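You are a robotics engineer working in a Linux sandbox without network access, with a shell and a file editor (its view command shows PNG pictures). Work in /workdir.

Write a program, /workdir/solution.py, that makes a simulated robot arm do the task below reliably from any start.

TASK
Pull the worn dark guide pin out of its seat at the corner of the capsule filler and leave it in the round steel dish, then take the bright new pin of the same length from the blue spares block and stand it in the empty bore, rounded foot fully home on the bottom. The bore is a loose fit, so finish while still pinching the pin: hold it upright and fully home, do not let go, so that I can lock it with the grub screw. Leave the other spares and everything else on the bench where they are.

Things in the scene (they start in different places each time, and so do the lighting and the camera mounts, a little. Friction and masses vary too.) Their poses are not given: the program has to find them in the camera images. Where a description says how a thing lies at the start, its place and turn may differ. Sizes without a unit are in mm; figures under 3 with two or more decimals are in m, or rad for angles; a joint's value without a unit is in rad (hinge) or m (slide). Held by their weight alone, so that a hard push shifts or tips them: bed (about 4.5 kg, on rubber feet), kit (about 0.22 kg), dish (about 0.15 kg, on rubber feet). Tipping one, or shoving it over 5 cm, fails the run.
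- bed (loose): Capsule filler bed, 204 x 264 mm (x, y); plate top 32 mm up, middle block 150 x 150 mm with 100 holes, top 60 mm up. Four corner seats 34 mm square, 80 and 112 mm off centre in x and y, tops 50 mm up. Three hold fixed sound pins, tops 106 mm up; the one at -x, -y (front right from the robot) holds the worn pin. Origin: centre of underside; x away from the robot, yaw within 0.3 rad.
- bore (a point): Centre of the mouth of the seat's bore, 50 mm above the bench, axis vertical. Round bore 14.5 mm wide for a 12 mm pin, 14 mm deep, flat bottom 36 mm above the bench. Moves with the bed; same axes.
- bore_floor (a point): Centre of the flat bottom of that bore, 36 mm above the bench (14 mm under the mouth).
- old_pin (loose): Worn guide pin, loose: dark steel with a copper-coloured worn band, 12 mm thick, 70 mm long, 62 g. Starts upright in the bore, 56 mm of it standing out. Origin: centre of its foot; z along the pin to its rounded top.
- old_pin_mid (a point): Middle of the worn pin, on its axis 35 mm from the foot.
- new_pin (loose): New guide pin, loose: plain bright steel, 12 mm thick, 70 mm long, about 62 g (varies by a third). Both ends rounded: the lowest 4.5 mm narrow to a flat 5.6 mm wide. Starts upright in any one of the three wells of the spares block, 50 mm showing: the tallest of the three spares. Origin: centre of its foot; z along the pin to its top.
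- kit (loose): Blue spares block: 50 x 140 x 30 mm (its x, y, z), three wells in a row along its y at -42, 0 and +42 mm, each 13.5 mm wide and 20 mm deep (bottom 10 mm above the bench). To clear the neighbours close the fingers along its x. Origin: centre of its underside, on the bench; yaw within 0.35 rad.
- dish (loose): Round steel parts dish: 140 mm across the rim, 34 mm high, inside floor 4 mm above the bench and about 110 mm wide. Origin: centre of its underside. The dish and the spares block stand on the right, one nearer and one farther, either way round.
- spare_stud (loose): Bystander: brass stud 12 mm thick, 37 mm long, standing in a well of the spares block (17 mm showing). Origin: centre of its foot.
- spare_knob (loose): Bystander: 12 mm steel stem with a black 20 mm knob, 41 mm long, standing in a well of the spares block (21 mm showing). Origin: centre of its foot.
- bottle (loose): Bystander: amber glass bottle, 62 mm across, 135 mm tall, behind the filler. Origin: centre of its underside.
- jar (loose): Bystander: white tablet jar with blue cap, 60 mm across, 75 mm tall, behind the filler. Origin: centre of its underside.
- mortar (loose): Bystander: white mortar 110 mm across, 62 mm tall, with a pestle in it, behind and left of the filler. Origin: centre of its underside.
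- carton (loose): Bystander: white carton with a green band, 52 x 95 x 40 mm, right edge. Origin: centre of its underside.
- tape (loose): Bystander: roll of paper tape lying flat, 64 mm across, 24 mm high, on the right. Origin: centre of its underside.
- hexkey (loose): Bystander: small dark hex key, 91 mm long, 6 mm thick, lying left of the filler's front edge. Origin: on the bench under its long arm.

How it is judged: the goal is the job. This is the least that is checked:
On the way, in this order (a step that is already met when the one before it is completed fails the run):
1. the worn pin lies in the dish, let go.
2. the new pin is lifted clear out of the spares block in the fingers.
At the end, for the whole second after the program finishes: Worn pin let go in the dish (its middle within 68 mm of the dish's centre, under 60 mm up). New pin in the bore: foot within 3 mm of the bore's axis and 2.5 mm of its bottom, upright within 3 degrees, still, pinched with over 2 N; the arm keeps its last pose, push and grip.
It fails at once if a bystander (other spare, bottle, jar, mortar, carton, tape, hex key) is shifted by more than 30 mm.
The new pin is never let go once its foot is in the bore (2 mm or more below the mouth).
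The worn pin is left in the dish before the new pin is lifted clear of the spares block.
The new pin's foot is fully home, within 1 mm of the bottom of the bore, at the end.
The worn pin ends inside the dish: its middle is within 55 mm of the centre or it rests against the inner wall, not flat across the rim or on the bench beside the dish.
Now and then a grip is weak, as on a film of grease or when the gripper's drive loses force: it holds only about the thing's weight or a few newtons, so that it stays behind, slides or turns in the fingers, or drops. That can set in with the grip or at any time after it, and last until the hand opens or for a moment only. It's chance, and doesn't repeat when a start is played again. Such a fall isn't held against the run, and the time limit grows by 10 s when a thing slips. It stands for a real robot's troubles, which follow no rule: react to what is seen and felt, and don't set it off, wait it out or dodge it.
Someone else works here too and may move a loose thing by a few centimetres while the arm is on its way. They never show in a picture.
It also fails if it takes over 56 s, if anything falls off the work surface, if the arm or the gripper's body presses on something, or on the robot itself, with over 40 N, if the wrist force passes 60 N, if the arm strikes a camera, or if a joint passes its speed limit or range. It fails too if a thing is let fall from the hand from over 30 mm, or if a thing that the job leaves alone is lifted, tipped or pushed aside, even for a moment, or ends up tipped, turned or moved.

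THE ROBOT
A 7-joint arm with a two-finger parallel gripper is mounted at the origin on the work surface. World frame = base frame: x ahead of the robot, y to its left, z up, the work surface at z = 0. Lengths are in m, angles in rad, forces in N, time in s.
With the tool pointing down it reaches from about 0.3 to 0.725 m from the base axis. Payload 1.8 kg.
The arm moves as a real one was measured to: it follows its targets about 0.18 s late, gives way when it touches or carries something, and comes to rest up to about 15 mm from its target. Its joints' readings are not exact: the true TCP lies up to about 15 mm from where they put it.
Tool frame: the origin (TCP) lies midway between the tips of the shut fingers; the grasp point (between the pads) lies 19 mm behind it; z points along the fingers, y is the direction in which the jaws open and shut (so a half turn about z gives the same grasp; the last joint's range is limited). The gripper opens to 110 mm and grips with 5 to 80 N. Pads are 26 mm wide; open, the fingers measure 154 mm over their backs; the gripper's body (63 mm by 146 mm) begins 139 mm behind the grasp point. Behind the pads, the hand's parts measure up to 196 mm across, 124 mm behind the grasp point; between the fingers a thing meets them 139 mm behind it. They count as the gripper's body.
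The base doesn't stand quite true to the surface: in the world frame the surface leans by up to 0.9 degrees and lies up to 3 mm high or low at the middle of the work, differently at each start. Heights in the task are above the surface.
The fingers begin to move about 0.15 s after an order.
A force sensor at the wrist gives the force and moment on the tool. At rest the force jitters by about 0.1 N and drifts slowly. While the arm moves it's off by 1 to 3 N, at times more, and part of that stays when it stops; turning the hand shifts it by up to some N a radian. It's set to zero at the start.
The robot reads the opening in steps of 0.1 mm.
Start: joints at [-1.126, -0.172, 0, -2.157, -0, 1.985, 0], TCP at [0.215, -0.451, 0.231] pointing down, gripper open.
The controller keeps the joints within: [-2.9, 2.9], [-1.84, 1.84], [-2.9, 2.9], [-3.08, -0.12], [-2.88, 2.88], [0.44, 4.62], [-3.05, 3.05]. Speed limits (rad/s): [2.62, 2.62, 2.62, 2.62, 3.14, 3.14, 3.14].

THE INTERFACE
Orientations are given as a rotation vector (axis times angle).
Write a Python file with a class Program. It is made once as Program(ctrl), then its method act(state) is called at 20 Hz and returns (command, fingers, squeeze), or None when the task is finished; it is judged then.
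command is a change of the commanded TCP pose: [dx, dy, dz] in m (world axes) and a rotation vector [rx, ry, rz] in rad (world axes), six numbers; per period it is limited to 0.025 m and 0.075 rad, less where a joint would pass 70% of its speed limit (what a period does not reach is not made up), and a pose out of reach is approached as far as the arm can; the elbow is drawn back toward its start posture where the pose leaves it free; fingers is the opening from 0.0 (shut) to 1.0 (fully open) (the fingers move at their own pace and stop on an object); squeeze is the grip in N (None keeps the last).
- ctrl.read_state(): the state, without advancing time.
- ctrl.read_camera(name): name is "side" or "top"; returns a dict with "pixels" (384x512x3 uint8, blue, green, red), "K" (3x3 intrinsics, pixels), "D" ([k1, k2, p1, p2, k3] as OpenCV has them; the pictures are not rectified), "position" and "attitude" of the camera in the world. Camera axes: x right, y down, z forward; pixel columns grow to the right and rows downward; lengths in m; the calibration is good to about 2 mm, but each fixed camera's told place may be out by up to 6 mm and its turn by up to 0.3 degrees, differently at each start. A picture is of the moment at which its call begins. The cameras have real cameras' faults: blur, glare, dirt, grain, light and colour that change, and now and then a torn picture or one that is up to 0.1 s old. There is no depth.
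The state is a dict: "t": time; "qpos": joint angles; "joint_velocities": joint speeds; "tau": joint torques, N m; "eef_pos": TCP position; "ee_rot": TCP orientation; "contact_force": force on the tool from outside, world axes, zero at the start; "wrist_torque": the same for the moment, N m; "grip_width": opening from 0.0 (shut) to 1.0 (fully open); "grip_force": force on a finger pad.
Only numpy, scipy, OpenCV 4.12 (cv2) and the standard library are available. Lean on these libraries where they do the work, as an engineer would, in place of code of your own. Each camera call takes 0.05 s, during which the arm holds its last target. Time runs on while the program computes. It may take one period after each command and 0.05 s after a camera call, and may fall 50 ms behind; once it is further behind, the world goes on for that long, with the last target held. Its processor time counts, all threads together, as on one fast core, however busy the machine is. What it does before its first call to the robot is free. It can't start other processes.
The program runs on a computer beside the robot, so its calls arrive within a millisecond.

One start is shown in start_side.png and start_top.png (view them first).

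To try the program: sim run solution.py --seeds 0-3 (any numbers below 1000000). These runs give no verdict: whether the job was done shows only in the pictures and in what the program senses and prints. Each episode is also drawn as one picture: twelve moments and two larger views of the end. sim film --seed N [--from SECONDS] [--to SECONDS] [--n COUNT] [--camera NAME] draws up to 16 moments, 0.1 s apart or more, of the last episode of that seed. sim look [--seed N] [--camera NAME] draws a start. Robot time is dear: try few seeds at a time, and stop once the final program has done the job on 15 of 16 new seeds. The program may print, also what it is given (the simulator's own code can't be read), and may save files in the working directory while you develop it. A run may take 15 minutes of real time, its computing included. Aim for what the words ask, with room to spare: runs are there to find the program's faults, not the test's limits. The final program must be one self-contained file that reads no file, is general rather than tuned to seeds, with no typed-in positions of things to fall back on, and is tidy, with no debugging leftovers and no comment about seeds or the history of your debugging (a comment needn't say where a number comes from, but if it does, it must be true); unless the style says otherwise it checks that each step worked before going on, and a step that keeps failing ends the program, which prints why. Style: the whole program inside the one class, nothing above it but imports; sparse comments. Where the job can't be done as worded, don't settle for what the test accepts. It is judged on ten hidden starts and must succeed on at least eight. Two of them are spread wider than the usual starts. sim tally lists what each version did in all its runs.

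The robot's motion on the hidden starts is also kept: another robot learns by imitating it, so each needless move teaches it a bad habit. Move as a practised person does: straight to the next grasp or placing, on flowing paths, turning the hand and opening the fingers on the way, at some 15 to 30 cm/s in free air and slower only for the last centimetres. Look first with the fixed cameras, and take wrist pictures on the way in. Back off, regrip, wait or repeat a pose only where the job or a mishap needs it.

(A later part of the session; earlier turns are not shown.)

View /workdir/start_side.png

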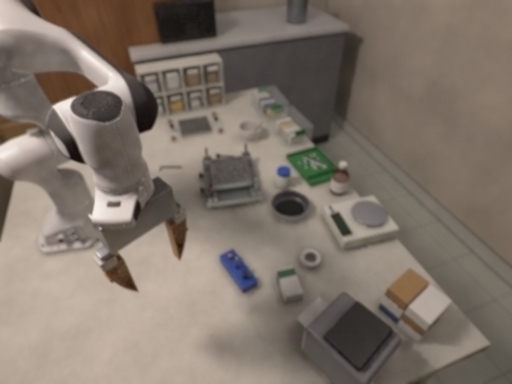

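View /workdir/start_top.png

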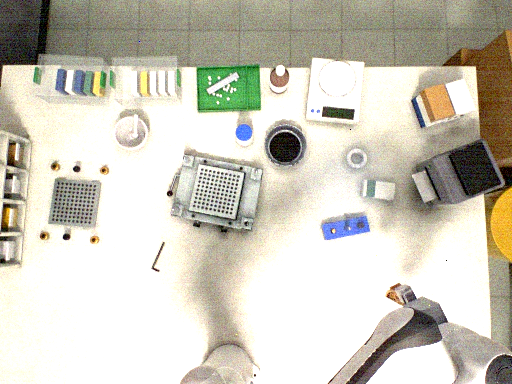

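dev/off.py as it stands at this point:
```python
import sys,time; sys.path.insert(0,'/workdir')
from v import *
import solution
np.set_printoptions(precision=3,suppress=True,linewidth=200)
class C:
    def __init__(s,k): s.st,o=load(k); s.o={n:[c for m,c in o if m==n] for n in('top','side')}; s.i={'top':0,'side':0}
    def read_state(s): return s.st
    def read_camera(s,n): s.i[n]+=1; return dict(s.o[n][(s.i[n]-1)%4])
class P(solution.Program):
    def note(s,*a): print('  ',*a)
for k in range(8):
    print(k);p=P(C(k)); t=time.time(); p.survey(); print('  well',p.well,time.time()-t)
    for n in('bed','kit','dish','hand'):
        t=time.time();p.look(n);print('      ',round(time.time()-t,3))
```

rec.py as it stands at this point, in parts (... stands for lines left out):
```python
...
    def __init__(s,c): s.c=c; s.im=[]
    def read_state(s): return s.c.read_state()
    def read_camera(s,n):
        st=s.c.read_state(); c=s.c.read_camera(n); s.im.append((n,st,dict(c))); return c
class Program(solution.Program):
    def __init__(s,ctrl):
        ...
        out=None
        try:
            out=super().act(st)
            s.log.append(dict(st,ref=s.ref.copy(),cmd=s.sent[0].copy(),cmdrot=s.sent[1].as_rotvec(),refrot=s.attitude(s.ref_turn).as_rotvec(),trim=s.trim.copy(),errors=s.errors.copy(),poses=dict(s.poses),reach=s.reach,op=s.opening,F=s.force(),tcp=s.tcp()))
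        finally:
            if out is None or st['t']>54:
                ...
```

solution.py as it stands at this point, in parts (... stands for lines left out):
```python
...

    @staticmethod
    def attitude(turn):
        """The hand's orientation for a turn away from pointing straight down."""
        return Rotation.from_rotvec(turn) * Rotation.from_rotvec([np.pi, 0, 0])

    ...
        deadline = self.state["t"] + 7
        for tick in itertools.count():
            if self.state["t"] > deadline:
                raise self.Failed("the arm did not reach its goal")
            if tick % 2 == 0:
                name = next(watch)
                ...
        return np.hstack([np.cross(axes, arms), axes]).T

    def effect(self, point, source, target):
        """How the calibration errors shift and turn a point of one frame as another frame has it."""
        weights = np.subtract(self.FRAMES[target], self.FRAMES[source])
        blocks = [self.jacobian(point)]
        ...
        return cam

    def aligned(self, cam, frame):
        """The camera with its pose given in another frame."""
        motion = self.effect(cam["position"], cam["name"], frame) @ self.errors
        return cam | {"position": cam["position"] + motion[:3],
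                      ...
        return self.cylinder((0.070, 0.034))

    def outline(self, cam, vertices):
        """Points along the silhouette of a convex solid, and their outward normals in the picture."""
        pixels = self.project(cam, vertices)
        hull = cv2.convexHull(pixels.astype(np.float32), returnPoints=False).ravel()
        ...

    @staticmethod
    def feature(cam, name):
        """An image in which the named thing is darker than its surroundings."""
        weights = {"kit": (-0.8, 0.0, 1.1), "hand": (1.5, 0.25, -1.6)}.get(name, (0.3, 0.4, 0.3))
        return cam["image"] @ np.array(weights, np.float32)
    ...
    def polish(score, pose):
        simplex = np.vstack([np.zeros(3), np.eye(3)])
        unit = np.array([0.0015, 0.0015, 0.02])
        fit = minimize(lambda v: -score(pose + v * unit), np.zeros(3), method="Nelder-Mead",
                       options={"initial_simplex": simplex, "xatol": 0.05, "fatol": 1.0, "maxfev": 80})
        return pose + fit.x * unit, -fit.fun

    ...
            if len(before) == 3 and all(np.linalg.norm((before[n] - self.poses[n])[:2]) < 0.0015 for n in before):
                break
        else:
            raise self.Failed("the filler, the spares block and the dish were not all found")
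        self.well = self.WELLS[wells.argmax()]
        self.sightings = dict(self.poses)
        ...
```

```bash
cd /workdir; cp solution.py dev/v3.py; cat > solution.py <<'E'
import itertools

import cv2
import numpy as np
from scipy.ndimage import map_coordinates
from scipy.optimize import minimize
from scipy.spatial.transform import Rotation


class Program:
    """Swaps the capsule filler's worn guide pin for the new one.

    Things are placed on a map made by the top camera. A Kalman filter ties the joint
    readings and the side camera to that map, from pictures of the hand and from touch.
    The jaws stay in line with the side camera: closing them centres a pin one way,
    and the camera shows where it is the other way.
    """

    BORE = np.array([-0.080, -0.112, 0.0])
    HOLE_PITCH = 0.013
    WELLS = (-0.042, 0.0, 0.042)
    MOUTH, BORE_FLOOR, BORE_PLAY = 0.050, 0.036, 0.00125
    KIT_TOP, WELL_FLOOR = 0.030, 0.010
    DISH_RIM, DISH_FLOOR = 0.034, 0.004
    PIN_LENGTH, PIN_RADIUS = 0.070, 0.006
    WORK_CENTRE = np.array([0.5, -0.1, 0.0])
    UP = np.array([0.0, 0.0, 1.0])

    CRUISE, SPEED, TURN_RATE = 0.150, 0.27, 1.1
    STROKE, OPENING, GRIP_DEPTH = 0.110, 0.034, 0.033
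    SQUEEZE, TIGHT_SQUEEZE, PRESS = 32.0, 55.0, 6.0

    # Finger sections: distance behind the tip, half width, thickness.
    FINGER = ((0.0, 0.0095, 0.0035), (0.038, 0.0112, 0.021), (0.075, 0.013, 0.033), (0.11, 0.015, 0.039))
    HAND_LENGTH, SENSOR_LEVER, CAP_BACK, CAP_RADIUS = 0.241, 0.38, 0.425, 0.0335
    # Modified Denavit-Hartenberg rows: a, d, alpha in quarter turns.
    LINKS = np.array([(0, 0.333, 0), (0, 0, -1), (0, 0.316, 1), (0.0825, 0, 1),
                      (-0.0825, 0.384, -1), (0, 0, 1), (0.088, 0, 1)])
    JOINT_STIFFNESS, JOINT_DAMPING = (40, 30, 50, 25, 35, 25, 10), (4, 6, 5, 5.5, 3.5, 2.5, 1.4)
    FLANGE_STIFFNESS, FLANGE_DAMPING = np.repeat([400, 15], 3), np.repeat([37, 2], 3)
    FRICTION = np.array([0.78, 0.98, 0.9, 0.94, 0.78, 0.38, 0.43])
    ARM_MASS, LAG = 2.8, 0.13

    # The calibration errors that act in each frame: joints, top camera, side camera, bench.
    FRAMES = {"arm": (-1, 0, 0, 0), "top": (0, 1, 0, 0), "side": (0, 0, 1, 0), "map": (0, 1, 0, 1)}
    ERROR_SPREAD = np.r_[[0.007] * 7, 0.0035, 0.0035, 0.001, [0.003] * 3, [0.0035] * 3, [0.003] * 3,
                         0.0, 0.0, 0.002, 0.008, 0.008, 0.0]

    class Failed(Exception):
        pass

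    def __init__(self, ctrl):
        self.ctrl = ctrl
        self.state = ctrl.read_state()
        self.dt = 0.05
        self.home = self.state["eef_pos"].copy()
        self.sent = (self.home, self.rotation())
        self.ref, self.ref_turn = self.home, (self.rotation() * self.attitude(np.zeros(3)).inv()).as_rotvec()
        self.velocity, self.accel, self.spin = np.zeros((3, 3))
        self.ahead, self.trim, self.servo = np.zeros(6), np.zeros(6), np.ones(6)
        self.trail, self.wrenches, self.zero = [], [], np.zeros(3)
        self.opening, self.push = self.STROKE, 0.0
        self.gripped_width, self.slipped = None, False
        self.reach, self.aside = 0.0, 0.0
        self.errors, self.cov = np.zeros(len(self.ERROR_SPREAD)), np.diag(self.ERROR_SPREAD ** 2)
        self.eyes = dict.fromkeys(("top", "side"), self.WORK_CENTRE)
        self.poses, self.sightings, self.first_looks = {}, {}, {}
        self.first_top, self.well = None, None
        self.job = self.work()

    def act(self, state):
        self.dt = float(np.clip(state["t"] - self.state["t"], 0.05, 0.1))
        self.state = state
        self.feel()
        try:
            next(self.job)
        except StopIteration:
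            return None
        except self.Failed as why:
            print(f"Stopped: {why}.")
            return None
        return self.command(), self.opening / self.STROKE, self.TIGHT_SQUEEZE if self.weak() else self.SQUEEZE

    def note(self, *a):
        pass

    # The job

    def work(self):
        self.survey()
        yield from self.remove_old_pin()
        yield from self.fit_new_pin()

    def remove_old_pin(self):
        def over_dish():
            return self.over(self.place(self.poses["dish"], [0, 0, self.DISH_FLOOR + 0.008 + self.longest_reach()]))

        def carry(clear, until=lambda: False):
            return self.travel(over_dish, self.DISH_RIM + 0.01, ("dish", "kit"), clear, 0.008, until=until)

        yield from self.fetch("bed", lambda: self.bore(self.BORE_FLOOR), self.MOUTH, carry)
        for _ in range(3):
            if self.holding():
                yield from self.touch_down(self.DISH_FLOOR + max(self.reach - 0.008, 0.0))
            if np.linalg.norm(self.tcp()[:2] - self.poses["dish"][:2]) < 0.04:
                yield from self.let_go()
                return
            yield from self.pick_up_fallen_pin()
            yield from carry(self.tcp()[2] + 0.02)
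        raise self.Failed("the worn pin could not be brought to the dish")

    def fit_new_pin(self):
        def over_bore():
            point, yaw = self.over(self.bore(self.MOUTH + 0.006 + self.longest_reach()))
            return point - self.aside * self.across(), yaw

        def carry(clear, until):
            return self.travel(over_bore, self.MOUTH + 0.02, ("bed", "hand"), clear, 0.002, until=until)

        yield from self.fetch("kit", lambda: self.place(self.poses["kit"], [0, self.well, self.WELL_FLOOR]),
                              self.KIT_TOP, carry)
        spots = [(0, 0), (-1, 0), (1, 0), (0, 1), (0, -1), (-2, 0), (2, 0), (-1, 1), (1, 1), (1, -1), (-1, -1)]
        for x, y in spots:
            if not self.holding():
                raise self.Failed("the new pin fell from the fingers")
            aim = over_bore()[0]
            spot = aim + 0.005 * (x * self.across() + y * np.cross(self.UP, self.across()))
            if x or y:
                yield from self.nudge((spot - self.tcp()) * [1, 1, 0])
            yield from self.press_home(spot)
            short = self.tcp()[2] - self.reach - self.BORE_FLOOR
            self.note("short", short, self.slipped, self.weak())
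            # A weak grip cannot feel the walls; it would only turn the pin.
            if self.weak() or (not self.slipped and abs(short) < 0.006):
                break
            if (yield from self.centre_in_bore(aim)):
                yield from self.press_home(self.tcp())
                break
        else:
            raise self.Failed("the new pin did not find the bore")
        if not self.holding():
            raise self.Failed("the new pin fell from the fingers")
        self.note("end", self.tcp() - self.bore(self.BORE_FLOOR + self.reach), self.force(), self.width())
        print(f"Done: the new pin is held in the bore, pinched with {self.state['grip_force']:.0f} N"
              f" and pressed down with {self.force()[2]:.0f} N.")

    def fetch(self, holder, foot, mouth, carry):
        """Take the pin that stands at `foot` and carry it off; regrip it if it slips on the way out."""
        def grasp():
            return self.over(foot() + self.UP * (self.PIN_LENGTH - self.GRIP_DEPTH))

        def slipped_over_hole():
            return self.slipped and np.linalg.norm((self.ref - start)[:2]) < 0.004

        misses = 0
        for _ in range(4):
            self.opening = self.OPENING + 0.012 * (holder == "bed")
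            watch = ("bed", "hand") if holder == "bed" else ("kit", "wrist", "hand")
            yield from self.travel(grasp, foot()[2] + self.PIN_LENGTH + 0.012, watch, 0.08, 0.003, early=0.008)
            yield from self.pinch(grasp)
            if not self.holding():
                misses += 1
                yield from self.let_go()
                if misses == 2:
                    break
                yield from self.nudge(self.UP * 0.05)
                continue
            start, held_at = self.ref, self.tcp()
            self.reach, self.aside = held_at[2] - foot()[2], (foot() - held_at) @ self.across()
            self.note("aside", self.rotation().inv().apply(foot() - held_at) * 1e3)
            if not self.weak():
                if holder == "bed":
                    self.feel_bore()
                    held_at = self.tcp()
                    self.reach = held_at[2] - foot()[2]
                yield from carry(mouth + 0.006 + self.reach, slipped_over_hole)
                if not slipped_over_hole():
                    return
                self.note("putback")
                yield from self.touch_down(held_at[2], held_at, until=lambda: not self.holding())
            yield from self.let_go()
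        if holder == "kit":
            raise self.Failed("the new pin could not be taken from the spares block")

    def press_home(self, spot):
        lowest = self.BORE_FLOOR + min(self.reach - 0.008, self.tcp()[2] - self.BORE_FLOOR - 0.006)
        if not (yield from self.touch_down(lowest, spot)):
            return
        self.push, self.servo[:3] = self.PRESS, 0
        heights = []
        while len(heights) < 6 or (heights[-6] - heights[-1] > 0.0003 and len(heights) < 40):
            self.ref = self.state["eef_pos"].copy()
            heights.append(self.tcp()[2])
            if heights[-1] < lowest:
                self.push = 0.0
            yield

    def centre_in_bore(self, aim):
        """Feel for a wall on either side; if both are there, centre the pin and undo any turn it has taken."""
        reach, across = self.tcp()[2] - self.BORE_FLOOR, self.across()
        self.relax()
        yield from self.nudge(self.UP * 0.004)
        self.tare()
        walls = []
        for way in (across, -across):
            start = self.tcp()
            for _ in range(30):
                self.advance(0.012 * way)
                yield
                if self.force() @ way < -0.6 or (self.tcp() - start) @ way > 0.0055:
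                    break
            blocked = self.force() @ way < -0.6
            self.relax()
            if not blocked:
                self.note("free", walls)
                return False
            walls.append((self.tcp() - aim) @ across)
        offset = np.mean(walls)
        lean = 0.8 * offset / (reach + self.PIN_LENGTH) * 2 if self.slipped and abs(offset) > 0.0012 else 0.0
        self.note("captive", np.array(walls) * 1e3, reach, np.degrees(lean))
        yield from self.nudge((offset - walls[1] - lean * reach) * across, lean * np.cross(across, self.UP))
        self.reach = reach
        return True

    def pick_up_fallen_pin(self):
        yield from self.let_go()
        yield from self.travel(lambda: self.over(self.home), 0.0, ("wrist",), 0.08, 0.02, early=0.02)
        last = None
        for _ in range(12):
            self.relax()
            yield
            pin = self.find_fallen_pin(self.picture("top"))
            if pin is not None and last is not None and np.linalg.norm((pin - last)[:2]) < 0.002:
                break
            last = pin
            yield from self.nudge(np.zeros(3))
        else:
            raise self.Failed("the worn pin fell and was not found lying still")
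        point, yaw = pin[:3], (pin[3] + np.pi / 2) % np.pi - np.pi / 2
        yield from self.travel(lambda: (point + self.UP * 0.014, yaw), point[2] + 0.07, ("wrist",), 0.0, 0.003)
        yield from self.touch_down(point[2] - 0.004, point)
        yield from self.nudge(self.UP * 0.001)
        yield from self.pinch()
        self.reach = 0.005

    def bore(self, z):
        return self.place(self.poses["bed"], self.BORE + self.UP * z)

    def over(self, point):
        """A goal at the point, with the jaws in line with the side camera."""
        ray = point - self.eyes["side"]
        return point, np.arctan2(ray[1], ray[0]) - np.pi / 2

    def longest_reach(self):
        """How far below the fingertips the pin may end."""
        return max(self.reach, self.PIN_LENGTH - 0.004) if self.slipped else self.reach

    # Motion

    def travel(self, goal, safe, watch, clear, tolerance, early=0.0, until=lambda: False):
        """Rise past `clear`, arc over the bench and come down on the goal, centred once below `safe`."""
        start, first_height, deadline = self.ref[:2], self.tcp()[2], self.state["t"] + 8
        watch = itertools.cycle(watch)
        carrying = self.holding()
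        for tick in itertools.count():
            if until() or (carrying and not self.holding()):
                return
            if self.state["t"] > deadline:
                raise self.Failed("the arm did not reach its goal")
            gone = np.linalg.norm(self.ref[:2] - start)
            if tick % 2 and gone + self.velocity[2] ** 2 > 0.03 or tick % 2 and early:
                self.look(next(watch), np.linalg.norm(goal()[0] - self.tcp()))
            point, yaw = goal()
            shift, tilt = self.correction()
            across = (point - shift - self.ref)[:2]
            gap, height = np.linalg.norm(across), self.ref[2] + shift[2]
            heights = np.array([safe, self.CRUISE]) + self.longest_reach()
            level = np.interp(gap, [0.004, 0.012, 0.07, max(gone + gap, 0.08)],
                              [point[2], *heights.clip(point[2]), max(heights[1], first_height)])
            rise = self.approach_speed(level - height, 6, 0.0 if early or gap > 0.004 else 0.035)
            rise = max(rise, -np.sqrt(0.07 ** 2 + 0.7 * max(0.0, height - heights[0])))
            gate = np.clip((self.tcp()[2] - clear) / 0.04, 0, 1) if gone < 0.03 and gap > 0.012 else 1.0
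            self.advance(np.r_[gate * across / max(gap, 1e-9) * self.approach_speed(gap, 4), rise])
            turn = (tilt.inv() * Rotation.from_euler("z", yaw)).as_rotvec() - self.ref_turn
            self.spin = self.spin + self.shorten(gate * self.shorten(5 * turn, self.TURN_RATE) - self.spin, 4 * self.dt)
            self.ref_turn = self.ref_turn + self.spin * self.dt
            yield
            miss = self.tcp() - point
            centred = np.linalg.norm(miss[:2]) < tolerance and np.linalg.norm(turn) < 0.05
            if centred and (abs(miss[2]) < early if early else height - point[2] < 0.003):
                self.spin = np.zeros(3)
                return

    def approach_speed(self, distance, rate, final=0.0):
        return np.sign(distance) * min(np.sqrt(final ** 2 + 0.7 * abs(distance)), final + rate * abs(distance), self.SPEED)

    def advance(self, velocity):
        self.accel = self.shorten((self.shorten(velocity, self.SPEED) - self.velocity) / self.dt, 1.2)
        if self.weak():
            self.accel[2] = min(self.accel[2], 0.6)
        self.velocity = self.velocity + self.accel * self.dt
        self.ref = self.ref + self.velocity * self.dt

    def to_go(self, point):
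        return point - self.correction()[0] - self.ref

    def nudge(self, shift, turn=(0.0, 0.0, 0.0)):
        steps = 5 + int(np.linalg.norm(shift) / 0.006)
        for share in np.diff(np.cos(np.linspace(np.pi, 0, steps + 1))) / 2:
            self.velocity, self.spin = share * shift / 0.05, share * np.array(turn) / 0.05
            self.ref, self.ref_turn = self.ref + self.velocity * 0.05, self.ref_turn + self.spin * 0.05
            yield
        self.velocity, self.spin = np.zeros((2, 3))
        yield from range(3)

    def touch_down(self, lowest, spot=None, until=lambda: False):
        """Go down slowly, giving way sideways; True if something stops the hand above `lowest`."""
        self.tare()
        touched = False
        for _ in range(100):
            if touched or until() or self.tcp()[2] < lowest + 0.001:
                break
            if np.linalg.norm(self.force()[:2]) > 0.7:
                spot, self.ref = None, np.r_[self.state["eef_pos"][:2], self.ref[2]]
                self.servo[:2] = 0
            self.advance(np.r_[np.zeros(2) if spot is None else 4 * self.to_go(spot)[:2], -0.035])
            yield
            sinking = -(self.jacobian(self.state["eef_pos"]) @ self.state["joint_velocities"])[2]
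            behind = self.state["eef_pos"][2] - self.ref[2]
            touched = self.velocity[2] < 0 and sinking < 0.015 and (self.force()[2] > 2.5 or behind > 0.01)
        self.note("td", touched, self.tcp(), self.force())
        self.relax()
        return touched

    def pinch(self, goal=None):
        """Close the fingers gently while the hand settles, then let the pin draw the hand into line."""
        self.tare()
        self.opening = min(self.opening, 0.028)
        shut = 0
        while shut < 8 and not (shut > 1 and self.state["grip_force"] > 0.9 * self.SQUEEZE):
            if goal and self.width() > 0.017 and np.linalg.norm(self.force()[:2]) < 0.7:
                self.advance(5 * self.to_go(goal()[0]))
            else:
                self.relax()
                self.servo[:] = 0
            self.opening = max(0.0, self.opening - 0.004)
            shut += self.opening == 0
            yield
        self.relax()
        self.gripped_width = self.width()
        self.note("pinch", self.force(), self.width(), self.state["grip_force"])

    def let_go(self):
        self.relax()
        self.opening, self.gripped_width, self.slipped, self.reach = self.OPENING, None, False, 0.0
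        for _ in range(20):
            if self.width() > 0.018:
                return
            yield
        raise self.Failed("the fingers did not open")

    def relax(self):
        """Stop, and take the place where the hand is for the reference."""
        self.ref, self.trail, self.push = self.state["eef_pos"].copy(), [], 0.0
        self.velocity, self.accel, self.spin = np.zeros((3, 3))
        self.servo[:] = 1

    def command(self):
        """The step toward the reference pose, with the arm's friction, damping and give allowed for."""
        now, tcp, joint_speeds = self.state["t"], self.state["eef_pos"], self.state["joint_velocities"]
        self.trail = self.trail[-12:] + [np.r_[now, self.ref, self.ref_turn]]
        times, *columns = np.transpose(self.trail)
        due = np.array([np.interp(now - self.LAG, times, column) for column in columns])
        miss = self.servo * np.r_[due[:3] - tcp, (self.attitude(due[3:]) * self.rotation().inv()).as_rotvec()]

        jac, flange = self.jacobian(tcp), self.jacobian(tcp - self.rotation().apply([0, 0, self.HAND_LENGTH]))
        inverse = np.linalg.pinv(jac)
        stiffness = np.diag(self.JOINT_STIFFNESS) + flange.T * self.FLANGE_STIFFNESS @ flange
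        damping = np.diag(self.JOINT_DAMPING) + flange.T * self.FLANGE_DAMPING @ flange
        twist = np.r_[self.velocity, self.spin]
        heading = inverse @ (twist + 7 * miss - jac @ joint_speeds) + joint_speeds
        torque = (self.FRICTION * np.tanh(heading / 0.02) + damping @ inverse @ twist
                  + self.ARM_MASS * flange[:3].T @ self.accel - self.push * jac[2])
        ahead = jac @ np.linalg.solve(stiffness, torque) - 0.06 * twist + 0.27 * self.limit(miss, 0.006, 0.02)
        self.ahead += 0.8 * (ahead - self.ahead)
        gain = 2.6 / (1 + (np.linalg.norm(self.velocity) / 0.16) ** 2)
        self.trim = self.limit(self.trim + gain * self.dt * self.limit(miss, 0.002, 0.01), 0.012, 0.05)

        offset = self.ahead + self.trim
        turn = Rotation.from_rotvec(offset[3:]) * self.attitude(self.ref_turn) * self.sent[1].inv()
        step = np.r_[self.ref + offset[:3] - self.sent[0], turn.as_rotvec()]
        step /= max(1, np.linalg.norm(step[:3]) / 0.0245, np.linalg.norm(step[3:]) / 0.073,
                    np.abs(inverse @ step).max() / 0.08)
        self.sent = (self.sent[0] + step[:3], Rotation.from_rotvec(step[3:]) * self.sent[1])
        return step

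    # Touch

    def feel(self):
        # Sideways the force is taken from the moment, which is the quieter signal.
        mx, my, _ = self.state["wrist_torque"] / self.SENSOR_LEVER
        self.wrenches = self.wrenches[-4:] + [np.array([-my, mx, self.state["contact_force"][2]])]
        if self.gripped_width is not None and (self.weak() or abs(self.width() - self.gripped_width) > 0.0008):
            if not self.slipped: self.note("slip", self.tcp(), self.width(), self.state["grip_force"])
            self.slipped = True

    def tare(self):
        self.zero = np.median(self.wrenches, axis=0)

    def force(self):
        return self.wrenches[-1] - self.zero

    def width(self):
        return self.state["grip_width"] * self.STROKE

    def holding(self):
        return self.gripped_width is not None and 0.0015 < self.width() < 0.015

    def weak(self):
        return self.holding() and self.state["grip_force"] < 0.85 * self.SQUEEZE

    def feel_bore(self):
        """The pinched worn pin has drawn the hand to within the bore's play of its axis."""
        jaws = self.rotation().apply([0, 1, 0])
        play = self.BORE_PLAY * np.clip(self.force() @ jaws / 0.5, -1, 1)
        miss = (self.bore(self.tcp()[2]) - self.tcp()) @ jaws - play
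        self.note("feel", miss, play)
        self.learn(jaws[None] @ self.effect(self.tcp(), "arm", "map")[:3], np.array([miss]), 0.0008 ** 2, np.inf)

    # Geometry and calibration

    def rotation(self):
        return Rotation.from_rotvec(self.state["ee_rot"])

    def across(self):
        """The level direction across the width of the pads."""
        return self.rotation().apply([1, 0, 0]) * [1, 1, 0]

    @staticmethod
    def attitude(turn):
        """The hand's orientation for a turn away from pointing straight down."""
        return Rotation.from_rotvec(turn) * Rotation.from_rotvec([np.pi, 0, 0])

    @staticmethod
    def place(pose, points):
        c, s = np.cos(pose[2]), np.sin(pose[2])
        return np.asarray(points) @ np.array([[c, s, 0], [-s, c, 0], [0, 0, 1]]) + [pose[0], pose[1], 0]

    @staticmethod
    def shorten(vector, length):
        return vector * min(1.0, length / max(np.linalg.norm(vector), 1e-12))

    def limit(self, motion, length, angle):
        return np.r_[self.shorten(motion[:3], length), self.shorten(motion[3:], angle)]

    def jacobian(self, point):
        frame, origin, joints = np.eye(3), np.zeros(3), []
        turns = Rotation.from_euler("XZ", np.c_[self.LINKS[:, 2] * np.pi / 2, self.state["qpos"]])
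        for (a, d, _), turn in zip(self.LINKS, turns.as_matrix()):
            origin = origin + a * frame[:, 0]
            frame = frame @ turn
            origin = origin + d * frame[:, 2]
            joints.append((point - origin, frame[:, 2]))
        arms, axes = np.transpose(joints, (1, 0, 2))
        return np.hstack([np.cross(axes, arms), axes]).T

    def effect(self, point, source, target):
        """How the calibration errors shift and turn a point of one frame as another frame has it."""
        blocks = [self.jacobian(point)]
        for pivot in (self.eyes["top"], self.eyes["side"], self.WORK_CENTRE):
            blocks.append(np.eye(6))
            blocks[-1][:3, 3:] = np.cross(np.eye(3), point - pivot).T
        weights = np.subtract(self.FRAMES[target], self.FRAMES[source])
        return np.hstack([weight * block for weight, block in zip(weights, blocks)])

    def correction(self):
        motion = self.effect(self.state["eef_pos"], "arm", "map") @ self.errors
        return motion[:3], Rotation.from_rotvec(motion[3:])

    def tcp(self):
        return self.state["eef_pos"] + self.correction()[0]

    def learn(self, rows, miss, noise, gate=14.0):
        weight = np.linalg.inv(rows @ self.cov @ rows.T + noise)
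        if miss @ weight @ miss < gate:
            gain = self.cov @ rows.T @ weight
            self.errors += gain @ miss
            self.cov -= gain @ rows @ self.cov

    def measure(self, cam, frame, name, outline, noise, along=None):
        """Match an outline to the picture and learn from its shift; `along` is a direction it cannot show."""
        points, normals = outline
        view, centre = self.aligned(cam, frame), points.mean(axis=0)
        rates = (self.project(view, centre + 0.001 * np.eye(3)) - self.project(view, centre)).T / 0.001
        directions = np.eye(2)
        if along is not None:
            du, dv = rates @ along
            directions = np.array([[-dv, du]]) / np.hypot(du, dv)
        rates = directions @ rates
        rows = rates @ self.effect(centre, frame, cam["name"])[:3]
        noise = np.diag(np.square(noise[:len(rows)]))
        if frame == "arm":
            # The picture may be a little old.
            smear = 0.04 * rates @ self.jacobian(centre)[:3] @ self.state["joint_velocities"]
            noise += np.outer(smear, smear)
            self.cov[:7, :7] += 0.0002 ** 2 * np.eye(7)
        span = int(np.clip(3.5 * np.sqrt(np.diag(rows @ self.cov @ rows.T + noise).max()) + 1, 2, 12))
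        gradients, pixels, shift = self.gradients(cam, name), self.project(view, points), np.zeros(len(rows))
        for step, count in ((1.0, span), (0.25, 3), (0.06, 3)):
            shifts = shift + step * np.array(list(itertools.product(range(-count, count + 1), repeat=len(rows))))
            scores = self.edge_score(gradients, pixels + (shifts @ directions)[:, None], normals)
            shift = shifts[scores.argmax()]
        if scores.max() > 0.1 and np.abs(shift).max() < span + 0.5:
            self.learn(rows, shift, noise)
        self.note(name, centre, shift, scores.max(), np.sqrt(np.diag(noise)), self.correction()[0] * 1e3)

    def see_wrist(self, cam):
        """The dark cap on top of the wrist, in the top camera."""
        cap = self.state["eef_pos"] + self.rotation().apply(self.rings((self.CAP_RADIUS, -self.CAP_BACK)))
        pixels = self.project(cam, cap)
        if np.all((pixels > 12) & (pixels < np.array(cam["image"].shape[1::-1]) - 12)):
            self.measure(cam, "arm", "wrist", self.outline(cam, cap), (0.6, 0.6))

    def see_hand(self, cam):
        """The brown fingers, in the side camera."""
        tcp, hand = self.state["eef_pos"], self.rotation()
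        fingers = [tcp + hand.apply([(a * half, side * (self.width() / 2 + b * thick), -back)
                                     for back, half, thick in self.FINGER for a in (-1, 1) for b in (0, 1)])
                   for side in (-1, 1)]
        parts = []
        for finger, other in (fingers, fingers[::-1]):
            cover = cv2.convexHull(self.project(cam, other).astype(np.float32))
            points, normals = self.outline(cam, finger)
            bare = np.array([cv2.pointPolygonTest(cover, tuple(p), True) < 0.2 for p in self.project(cam, points)])
            bare &= hand.inv().apply(tcp - points)[:, 2] < 0.095
            parts.append((points[bare], normals[bare]))
        edge_on = abs((tcp - cam["position"]) @ self.across()) < 0.25
        self.measure(cam, "arm", "hand", map(np.vstack, zip(*parts)), (0.4, 0.9), self.UP if edge_on else None)

    # Finding things

    def survey(self):
        wells = np.zeros(3)
        for _ in range(8):
            top, side = self.picture("top"), self.picture("side")
            before = self.poses
            found = {name: self.find(top, name) for name in ("bed", "kit", "dish")}
            self.note("survey", found)
            self.poses = {name: pose for name, (pose, score) in found.items() if score > (0.6 if name == "bed" else 0.2)}
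            if len(self.poses) == 3:
                wells += self.well_scores(top)
                if len(before) == 3 and all(self.apart(before[name], self.poses[name]) < 0.002 for name in before):
                    break
        else:
            raise self.Failed("the filler, the spares block and the dish were not all found")
        self.well, self.first_top, self.sightings = self.WELLS[wells.argmax()], top, dict(self.poses)
        pin = self.rings((self.PIN_RADIUS, self.MOUTH), (self.PIN_RADIUS, self.BORE_FLOOR + self.PIN_LENGTH - 0.003))
        self.measure(side, "map", "kit", self.outline(side, self.place(self.poses["kit"], self.solid("kit"))), (0.3, 0.5))
        self.measure(side, "map", "pin", self.outline(side, self.bore(0) + pin), (0.4,), self.UP)
        self.see_hand(side)
        self.first_looks = {name: (self.side_plan(side, name, 0.09)[0], self.poses[name][2]) for name in ("kit", "dish")}

    def look(self, name, distance):
        """Take one picture on the way: refine the calibration, and notice if a thing has been moved."""
        if name in ("kit", "dish") and distance < 0.05:
            return
        cam = self.picture("top" if name in ("bed", "wrist") else "side")
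        if name == "hand":
            self.see_hand(cam)
        elif cam["name"] == "top":
            self.see_wrist(cam)
        if name not in self.poses or distance < 0.05:
            return
        pose = self.follow_bed(cam) if name == "bed" else self.follow(cam, name)
        if self.apart(pose, self.poses[name]) > 0.003 and self.apart(pose, self.sightings[name]) < 0.005:
            self.note("moved", name, pose - self.poses[name])
            self.poses[name] = pose
        self.sightings[name] = pose

    @staticmethod
    def apart(a, b):
        return np.linalg.norm((a - b) * [1, 1, 0.1])

    def find(self, cam, name):
        """Search the whole of the reach where the thing may stand; returns its pose and a score."""
        yaws = np.arange(-0.55, 0.56, 0.05)
        if name == "bed":
            pose, share = self.find_holes(cam, (0.55, 0.06), (0.24, 0.26), yaws)
            return pose, share(pose)
        step, z, centre = 0.003, 0.03, (0.52, -0.25)
        view, grid = self.plan_view(cam, self.feature(cam, name), centre, (0.37, 0.39), z, step)

        def template(yaw):
            inside = self.footprint(self.place((0, 0, yaw), self.solid(name)), step, 40).astype(np.float32)
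            return cv2.GaussianBlur(inside, (0, 0), 4) - inside

        return self.fit_outline(cam, name, self.scan(view, grid, template, yaws[::2] if name == "kit" else [0.0]))

    def find_holes(self, cam, centre, span, yaws):
        """The pose of the filler's grid of holes, and a function for the share of them that shows at a pose."""
        step = 0.002
        view, grid = self.plan_view(cam, self.feature(cam, "bed"), centre, np.add(span, 0.084), 0.06, step)
        view = np.log(view.clip(0) + 0.15)
        ring = cv2.circle(np.zeros((7, 7), np.uint8), (3, 3), 3, 1)
        spots = np.tanh((cv2.erode(view, ring) - view).clip(0) / 0.15)
        dips = cv2.GaussianBlur(view, (0, 0), 2.0) - cv2.GaussianBlur(view, (0, 0), 0.7)
        ticks = (np.arange(10) - 4.5) * self.HOLE_PITCH
        holes = np.array(list(itertools.product(ticks, ticks, [0.0])))

        def template(yaw):
            patch = np.zeros((85, 85), np.float32)
            patch[tuple(np.rint(self.place((0, 0, yaw), holes)[:, :2] / step + 42).astype(int).T)] = 1
            return cv2.GaussianBlur(patch, (0, 0), 1.0)

        def at_holes(image, pose):
            return self.sample(image, (self.place(pose, holes) - grid[0, 0])[:, 1::-1] / step)

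        pose = self.scan(spots, grid, template, yaws)
        seen = at_holes(spots, pose) > 0.2
        return self.polish(lambda p: at_holes(dips, p) @ seen, pose)[0], lambda p: np.mean(at_holes(spots, p) > 0.2)

    def fit_outline(self, cam, name, pose):
        points, normals = self.outline(cam, self.place(pose, self.solid(name)))
        local = self.place((0, 0, -pose[2]), points - [*pose[:2], 0])
        gradients, free = self.gradients(cam, name), np.array([1, 1, name == "kit"])
        pose, score = self.polish(
            lambda p: self.edge_score(gradients, self.project(cam, self.place(p * free, local)), normals), pose)
        return pose * free, score

    def well_scores(self, cam):
        """How well the picture fits the new pin in each well, with the brass stud and black knob in the others."""
        blue, _, red = cv2.split(cam["image"])
        brass, black = [], []
        for y in self.WELLS:
            spot, disc = (self.project(cam, self.place(self.poses["kit"], self.rings(*((r, 0.047) for r in radii)) + [0, y, 0]))
                          for radii in ((0.001, 0.003), (0.002, 0.005, 0.008)))
            brass.append(self.sample(red - blue, spot).mean())
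            black.append(-self.sample(blue, disc).mean())
        self.note("well", np.round(brass, 2), np.round(black, 2))
        return [max(brass[stud] + black[knob] for stud, knob in itertools.permutations({0, 1, 2} - {pin}))
                for pin in range(3)]

    def follow_bed(self, cam):
        pose = self.poses["bed"]
        found, share = self.find_holes(cam, pose, (0.07, 0.07), pose[2] + np.arange(-5, 6) * 0.05)
        self.note("look", "bed", (found - pose) * 1e3, share(found), share(pose))
        return found if share(found) > max(0.5, share(pose) + 0.05) else pose

    def follow(self, cam, name):
        """Find the spares block or the dish in the side camera by how it first looked."""
        (first, first_yaw), pose = self.first_looks[name], self.poses[name]
        view, grid = self.side_plan(cam, name, 0.165)
        margin, yaws = ([1.5, 1.2, 1], pose[2] + np.arange(-4, 5) * 0.08) if name == "kit" else (1.08, [0.0])

        def template(yaw):
            inside = self.footprint(self.place((0, 0, yaw), self.solid(name) * margin), 0.003, 30)
            image = cv2.warpAffine(first, cv2.getRotationMatrix2D((30, 30), np.degrees(yaw - first_yaw), 1), (61, 61))
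            image = (image - image[inside].mean()) * inside
            return image / np.linalg.norm(image)

        def mismatch(at):
            image = template(at[2])
            row, col = np.rint((at[:2] - grid[0, 0, :2]) / 0.003).astype(int)
            return 1 - np.corrcoef(image[image != 0], view[row - 30:row + 31, col - 30:col + 31][image != 0])[0, 1]

        found = self.scan(view, grid, template, yaws)
        self.note("look", name, (found - pose) * 1e3, mismatch(found), mismatch(pose))
        if np.linalg.norm((found - pose)[:2]) < 0.008 or not mismatch(found) < min(0.2, mismatch(pose) / 2):
            return pose
        return self.fit_outline(self.aligned(cam, "map"), name, found)[0] if name == "kit" else found

    def find_fallen_pin(self, cam):
        """Place and direction of a dark bar that was not there at first, or None."""
        step, z = 0.002, 0.02
        (now, grid), (then, _) = (self.plan_view(c, np.log(self.feature(c, "pin").clip(0) + 0.15), self.WORK_CENTRE,
                                                 (0.25, 0.35), z, step) for c in (cam, self.first_top))
        best = (0.0, None)
        for yaw in np.arange(0, np.pi, np.pi / 30):
            def darkness(view):
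                bar, left, right = (self.footprint(self.place((0, 0, yaw), np.array(list(itertools.product(
                    (-0.032, 0.032), (y - 0.003, y + 0.003), [0.0])))), step, 20).astype(np.float32)
                    for y in (0.0, 0.014, -0.014))
                bar, left, right = (cv2.filter2D(view, -1, k / k.sum()) for k in (bar, left, right))
                return np.minimum(left, right) - bar
            _, score, _, (col, row) = cv2.minMaxLoc(darkness(now) - darkness(then).clip(0))
            if score > best[0]:
                best = (score, grid[row, col], yaw)
        self.note("fallen", best)
        if best[0] < 0.2:
            return None
        x, y, _ = np.abs(self.place((0, 0, -self.poses["bed"][2]), best[1] - [*self.poses["bed"][:2], 0]))
        surface = 0.06 if max(x, y) < 0.075 else 0.032 if x < 0.102 and y < 0.132 else 0.0
        ray = best[1] - cam["position"]
        point = cam["position"] + ray * (surface + self.PIN_RADIUS - cam["position"][2]) / ray[2]
        return np.r_[point[:2], surface, best[2]]

    # Pictures

    def picture(self, name):
        cam = self.ctrl.read_camera(name)
        image = cam["pixels"].astype(np.float32)
        bench = np.median(image[110:330:4, 150:370:4], axis=(0, 1)).clip(1)
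        self.eyes[name] = cam["position"]
        return cam | {"name": name, "image": image / bench, "axes": Rotation.from_rotvec(cam["attitude"]).as_matrix()}

    def aligned(self, cam, frame):
        """The camera with its pose given in another frame."""
        motion = self.effect(cam["position"], cam["name"], frame) @ self.errors
        return cam | {"position": cam["position"] + motion[:3],
                      "axes": Rotation.from_rotvec(motion[3:]).as_matrix() @ cam["axes"]}

    @staticmethod
    def project(cam, points):
        local = (points - cam["position"]) @ cam["axes"]
        xy = local[..., :2] / local[..., 2:]
        r2 = np.sum(xy * xy, axis=-1, keepdims=True)
        k1, k2, _, _, k3 = cam["D"]
        return xy * (1 + r2 * (k1 + r2 * (k2 + r2 * k3))) * cam["K"].diagonal()[:2] + cam["K"][:2, 2]

    @staticmethod
    def feature(cam, name):
        """An image in which the named thing is darker than its surroundings."""
        weights = {"kit": (-0.8, 0.0, 1.1), "hand": (1.5, 0.25, -1.6)}.get(name, (0.3, 0.4, 0.3))
        return cam["image"] @ np.array(weights, np.float32)

    def gradients(self, cam, name):
        smooth = cv2.GaussianBlur(self.feature(cam, name), (0, 0), 0.7)
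        return [cv2.Sobel(smooth, -1, dx, 1 - dx, scale=0.125) for dx in (1, 0)]

    @staticmethod
    def sample(image, pixels):
        return map_coordinates(image, [pixels[..., 1], pixels[..., 0]], order=1, mode="nearest")

    def edge_score(self, gradients, pixels, normals):
        rise = sum(self.sample(gradient, pixels) * normals[:, i] for i, gradient in enumerate(gradients))
        return np.mean(np.tanh(rise / 0.25), axis=-1)

    @staticmethod
    def rings(*rings):
        turn = np.linspace(0, 2 * np.pi, 24, endpoint=False)
        return np.array([(radius * np.cos(a), radius * np.sin(a), z) for radius, z in rings for a in turn])

    def solid(self, name):
        if name == "kit":
            return np.array(list(itertools.product((-0.025, 0.025), (-0.07, 0.07), (0.0, self.KIT_TOP))))
        return self.rings((0.070, self.DISH_RIM))

    @staticmethod
    def footprint(vertices, step, half):
        corners = np.rint((vertices[:, 1::-1] / step + half) * 16).astype(np.int32)
        return cv2.fillConvexPoly(np.zeros((2 * half + 1,) * 2, np.uint8), cv2.convexHull(corners), 1, shift=4) > 0

    def outline(self, cam, vertices):
        """Points along the silhouette of a convex solid, and their outward normals in the picture."""
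        pixels = self.project(cam, vertices)
        hull = cv2.convexHull(pixels.astype(np.float32), returnPoints=False).ravel()
        points, normals = [], []
        for a, b in zip(hull, np.roll(hull, -1)):
            du, dv = pixels[b] - pixels[a]
            count = max(1, round(np.hypot(du, dv)))
            points.extend(vertices[a] + np.outer((np.arange(count) + 0.5) / count, vertices[b] - vertices[a]))
            normals.extend([(dv / count, -du / count)] * count)
        return np.array(points), np.array(normals)

    def plan_view(self, cam, image, centre, half, z, step):
        """The image laid on a level plane, rows along x and columns along y, and the points it shows."""
        xs, ys = (c + np.arange(-round(h / step), round(h / step) + 1) * step for c, h in zip(centre, half))
        grid = np.stack(np.meshgrid(xs, ys, z, indexing="ij"), axis=-1)[:, :, 0]
        pixels = self.project(cam, grid).astype(np.float32)
        return cv2.remap(image, pixels, None, cv2.INTER_CUBIC, borderMode=cv2.BORDER_REPLICATE), grid

    def side_plan(self, cam, name, half):
        return self.plan_view(self.aligned(cam, "map"), self.feature(cam, name), self.poses[name], (half, half), 0.03, 0.003)

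    @staticmethod
    def scan(view, grid, template, yaws):
        best = (-np.inf, None)
        for yaw in yaws:
            patch = template(yaw)
            _, score, _, (col, row) = cv2.minMaxLoc(cv2.matchTemplate(view, patch, cv2.TM_CCOEFF))
            if score > best[0]:
                best = (score, np.r_[grid[row + len(patch) // 2, col + len(patch) // 2, :2], yaw])
        return best[1]

    @staticmethod
    def polish(score, pose):
        unit = np.array([0.0015, 0.0015, 0.02])
        options = {"initial_simplex": np.vstack([np.zeros(3), np.eye(3)]), "xatol": 0.05, "fatol": 1.0, "maxfev": 80}
        fit = minimize(lambda v: -score(pose + v * unit), np.zeros(3), method="Nelder-Mead", options=options)
        return pose + fit.x * unit, -fit.fun
E
python3 - <<'E'
s=open('/workdir/rec.py').read()
s=s.replace("s.im.append((n,st,dict(c)))","s.im.append((n,st,dict(c))); s.im=s.im if len(s.im)<100 else s.im[:10]+s.im[11::2]")
s=s.replace("op=s.opening,","op=s.opening,push=s.push,")
open('/workdir/rec.py','w').write(s)
E
cd dev; sed -i 's/p.look(n)/p.look(n,1)/' off.py; OMP_NUM_THREADS=1 python3 off.py | grep -E "survey|well [-0]" | cut -c1-260; cd ..; sim run rec.py --seeds 12-15
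```

```text
   survey {'bed': (array([ 0.553,  0.006, -0.293]), np.float64(1.0)), 'kit': (array([ 0.6  , -0.29 , -0.351]), np.float64(0.6523377436749543)), 'dish': (array([ 0.449, -0.285, -0.   ]), np.float64(0.4008354246623455))}
   survey {'bed': (array([ 0.553,  0.006, -0.293]), np.float64(1.0)), 'kit': (array([ 0.6  , -0.29 , -0.351]), np.float64(0.6516268181127336)), 'dish': (array([ 0.449, -0.285, -0.   ]), np.float64(0.4012395405632392))}
  well -0.042 0.4134340286254883
   survey {'bed': (array([0.643, 0.102, 0.268]), np.float64(1.0)), 'kit': (array([ 0.454, -0.215,  0.026]), np.float64(0.6270897066409927)), 'dish': (array([ 0.667, -0.195, -0.   ]), np.float64(0.6310611780079532))}
   survey {'bed': (array([0.643, 0.102, 0.268]), np.float64(1.0)), 'kit': (array([ 0.454, -0.215,  0.026]), np.float64(0.6251675077178819)), 'dish': (array([ 0.667, -0.195, -0.   ]), np.float64(0.6306744354601442))}
  well 0.042 0.3750627040863037
   survey {'bed': (array([0.564, 0.171, 0.051]), np.float64(1.0)), 'kit': (array([ 0.614, -0.238,  0.02 ]), np.float64(0.594594200776669)), 'dish': (array([ 0.516, -0.373, -0.   ]), np.float64(0.5330207535945117))}
   survey {'bed': (array([0.564, 0.171, 0.05 ]), np.float64(1.0)), 'kit': (array([ 0.614, -0.238,  0.019]), np.float64(0.5937221546322407)), 'dish': (array([ 0.516, -0.373, -0.   ]), np.float64(0.5303628844728541))}
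  well 0.0 0.4002518653869629
   survey {'bed': (array([ 0.55 ,  0.078, -0.245]), np.float64(1.0)), 'kit': (array([ 0.608, -0.225, -0.249]), np.float64(0.6851201597182588)), 'dish': (array([ 0.423, -0.146, -0.   ]), np.float64(0.4799605318834457))}
   survey {'bed': (array([ 0.55 ,  0.078, -0.245]), np.float64(1.0)), 'kit': (array([ 0.608, -0.225, -0.248]), np.float64(0.664314520372915)), 'dish': (array([ 0.423, -0.146, -0.   ]), np.float64(0.4482996487485615))}
  well 0.042 0.3669142723083496
   survey {'bed': (array([ 0.535,  0.175, -0.257]), np.float64(1.0)), 'kit': (array([ 0.406, -0.171, -0.026]), np.float64(0.6641840707746457)), 'dish': (array([ 0.513, -0.344,  0.   ]), np.float64(0.5929185874989384))}
   survey {'bed': (array([ 0.534,  0.175, -0.258]), np.float64(1.0)), 'kit': (array([ 0.406, -0.171, -0.026]), np.float64(0.6477470661729235)), 'dish': (array([ 0.513, -0.344,  0.   ]), np.float64(0.5894177116140078))}
  well 0.0 0.34690403938293457
   survey {'bed': (array([ 0.511,  0.165, -0.134]), np.float64(1.0)), 'kit': (array([ 0.653, -0.26 , -0.187]), np.float64(0.5946965581387177)), 'dish': (array([ 0.452, -0.194, -0.   ]), np.float64(0.4574523062720327))}
   survey {'bed': (array([ 0.511,  0.165, -0.134]), np.float64(1.0)), 'kit': (array([ 0.653, -0.26 , -0.187]), np.float64(0.594659649506126)), 'dish': (array([ 0.452, -0.194, -0.   ]), np.float64(0.45758061963028607))}
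  well -0.042 0.3671388626098633
   survey {'bed': (array([ 0.611,  0.054, -0.164]), np.float64(1.0)), 'kit': (array([ 0.37 , -0.293, -0.15 ]), np.float64(0.6702930033270174)), 'dish': (array([ 0.529, -0.181, -0.   ]), np.float64(0.5647560745159236))}
   survey {'bed': (array([ 0.611,  0.054, -0.164]), np.float64(1.0)), 'kit': (array([ 0.37 , -0.293, -0.15 ]), np.float64(0.659254233760985)), 'dish': (array([ 0.529, -0.181, -0.   ]), np.float64(0.5561983447945251))}
  well -0.042 0.3602423667907715
   survey {'bed': (array([ 0.654,  0.115, -0.075]), np.float64(1.0)), 'kit': (array([ 0.593, -0.305,  0.249]), np.float64(0.6483057024785891)), 'dish': (array([ 0.436, -0.206,  0.   ]), np.float64(0.5300727787039027))}
   survey {'bed': (array([ 0.654,  0.115, -0.076]), np.float64(1.0)), 'kit': (array([ 0.593, -0.305,  0.252]), np.float64(0.631210184920327)), 'dish': (array([ 0.436, -0.206,  0.   ]), np.float64(0.5328337758530822))}
  well 0.042 0.3936588764190674
seed 12: ran (14.83 s, 0.13 s of it while the program computed)
  peaks (forces smoothed over 0.04 s; joint_speed as a share of its limit): {'wrist_N': 11.08, 'joint_speed': 0.35}
  printed:
    Done: the new pin is held in the bore, pinched with 32 N and pressed down with 11 N.
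    rec 40710
    3.98 pinch [-0.039  0.126  2.017] 0.0088 31.9992
    3.98 aside [-0.913  0.246 34.308]
    3.98 feel 0.0006 -0.0003
    6.73 td True [ 0.618 -0.244  0.042] [-1.126  0.526  6.923]
    9.93 pinch [0.097 0.305 0.26 ] 0.0087 32.0001
    9.93 aside [ 0.41  -0.762 35.001]
    13.23 td True [0.551 0.054 0.069] [-1.531 -0.695  8.321]
    13.53 short -0.0021 False False
    13.53 end [-0.    -0.    -0.002] [-1.257  0.022 11.119] 0.0087
seed 13: ran (14.82 s, 0.12 s of it while the program computed)
  peaks (forces smoothed over 0.04 s; joint_speed as a share of its limit): {'wrist_N': 11.37, 'joint_speed': 0.33}; upsets: ['dish was moved 32 mm at 1.5 s']
  printed:
    Done: the new pin is held in the bore, pinched with 32 N and pressed down with 13 N.
    rec 04642
    3.62 pinch [-0.154 -0.099  0.478] 0.0091 31.9980
    3.62 aside [-1.019  2.092 34.159]
    3.62 feel 0.0015 0.0003
    3.73 slip [ 0.514 -0.035  0.071] 0.0086 17.6237
    3.73 putback
    3.73 td False [ 0.514 -0.035  0.071] [-0.05   0.    -0.718]
    4.42 pinch [0.056 0.053 0.648] 0.0077 31.9967
    4.42 aside [-0.539  0.807 34.035]
    4.42 feel 0.0008 -0.0002
    4.88 moved dish [-0.018 -0.03   0.   ]
    6.22 slip [ 0.54  -0.297  0.118] 0.0086 17.5796
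    7.38 td True [ 0.542 -0.304  0.046] [-1.063  0.601  7.301]
    10.18 pinch [ 0.229  0.074 -0.384] 0.0077 31.9942
    10.18 aside [-0.577  0.185 35.11 ]
    13.22 td True [ 0.515 -0.035  0.067] [-3.341  1.553 10.812]
    13.53 short -0.0040 False False
    13.53 end [ 0.001  0.001 -0.004] [-1.803  0.119 12.722] 0.0077
seed 14: ran (16.88 s, 0.08 s of it while the program computed)
  peaks (forces smoothed over 0.04 s; joint_speed as a share of its limit): {'wrist_N': 8.14, 'joint_speed': 0.32}
  printed:
    Done: the new pin is held in the bore, pinched with 32 N and pressed down with 7 N.
    rec 34149
    3.58 pinch [-0.05   0.217  1.499] 0.0087 31.9998
    3.58 aside [-0.634  1.363 34.741]
    3.58 feel 0.0019 -0.0005
    5.83 td True [ 0.518 -0.171  0.04 ] [-1.337  0.558 12.733]
    8.98 pinch [-0.032  0.082 -0.492] 0.0088 31.9987
    8.98 aside [ 0.875 -1.164 35.037]
    10.18 slip [ 0.416 -0.19   0.185] 0.0087 13.0565
    12.93 td True [ 0.512 -0.015  0.072] [-1.236 -0.347  9.789]
    13.23 short 0.0008 True False
    14.58 captive [ 3.004 -0.482] 0.0358 1.0927
    15.28 td True [ 0.512 -0.016  0.072] [-1.298 -0.104  7.366]
    15.58 end [-0.001 -0.     0.   ] [-0.033 -0.262  6.878] 0.0069
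seed 15: ran (14.16 s, 0.06 s of it while the program computed)
  peaks (forces smoothed over 0.04 s; joint_speed as a share of its limit): {'wrist_N': 8.94, 'joint_speed': 0.31}
  printed:
    Done: the new pin is held in the bore, pinched with 32 N and pressed down with 9 N.
    rec 48542
    3.71 pinch [ 0.13  -0.248 -0.473] 0.0087 31.9826
    3.71 aside [-1.325  0.663 34.591]
    3.71 feel 0.0000 0.0006
    6.61 td True [ 0.535 -0.246  0.035] [-1.182  0.475  6.157]
    9.51 pinch [ 0.269  0.837 -0.071] 0.0086 31.9980
    9.51 aside [-0.284 -1.161 35.026]
    12.56 td True [0.451 0.039 0.074] [-2.36  -0.769  9.653]
    12.86 short 0.0029 False False
    12.86 end [ 0.001 -0.     0.003] [-0.369 -0.721  8.634] 0.0086
seed 12 drawn, picture: /workdir/pics/film_28_12.png
seed 13 drawn, picture: /workdir/pics/film_28_13.png
seed 14 drawn, picture: /workdir/pics/film_28_14.png
seed 15 drawn, picture: /workdir/pics/film_28_15.png
4 run
```

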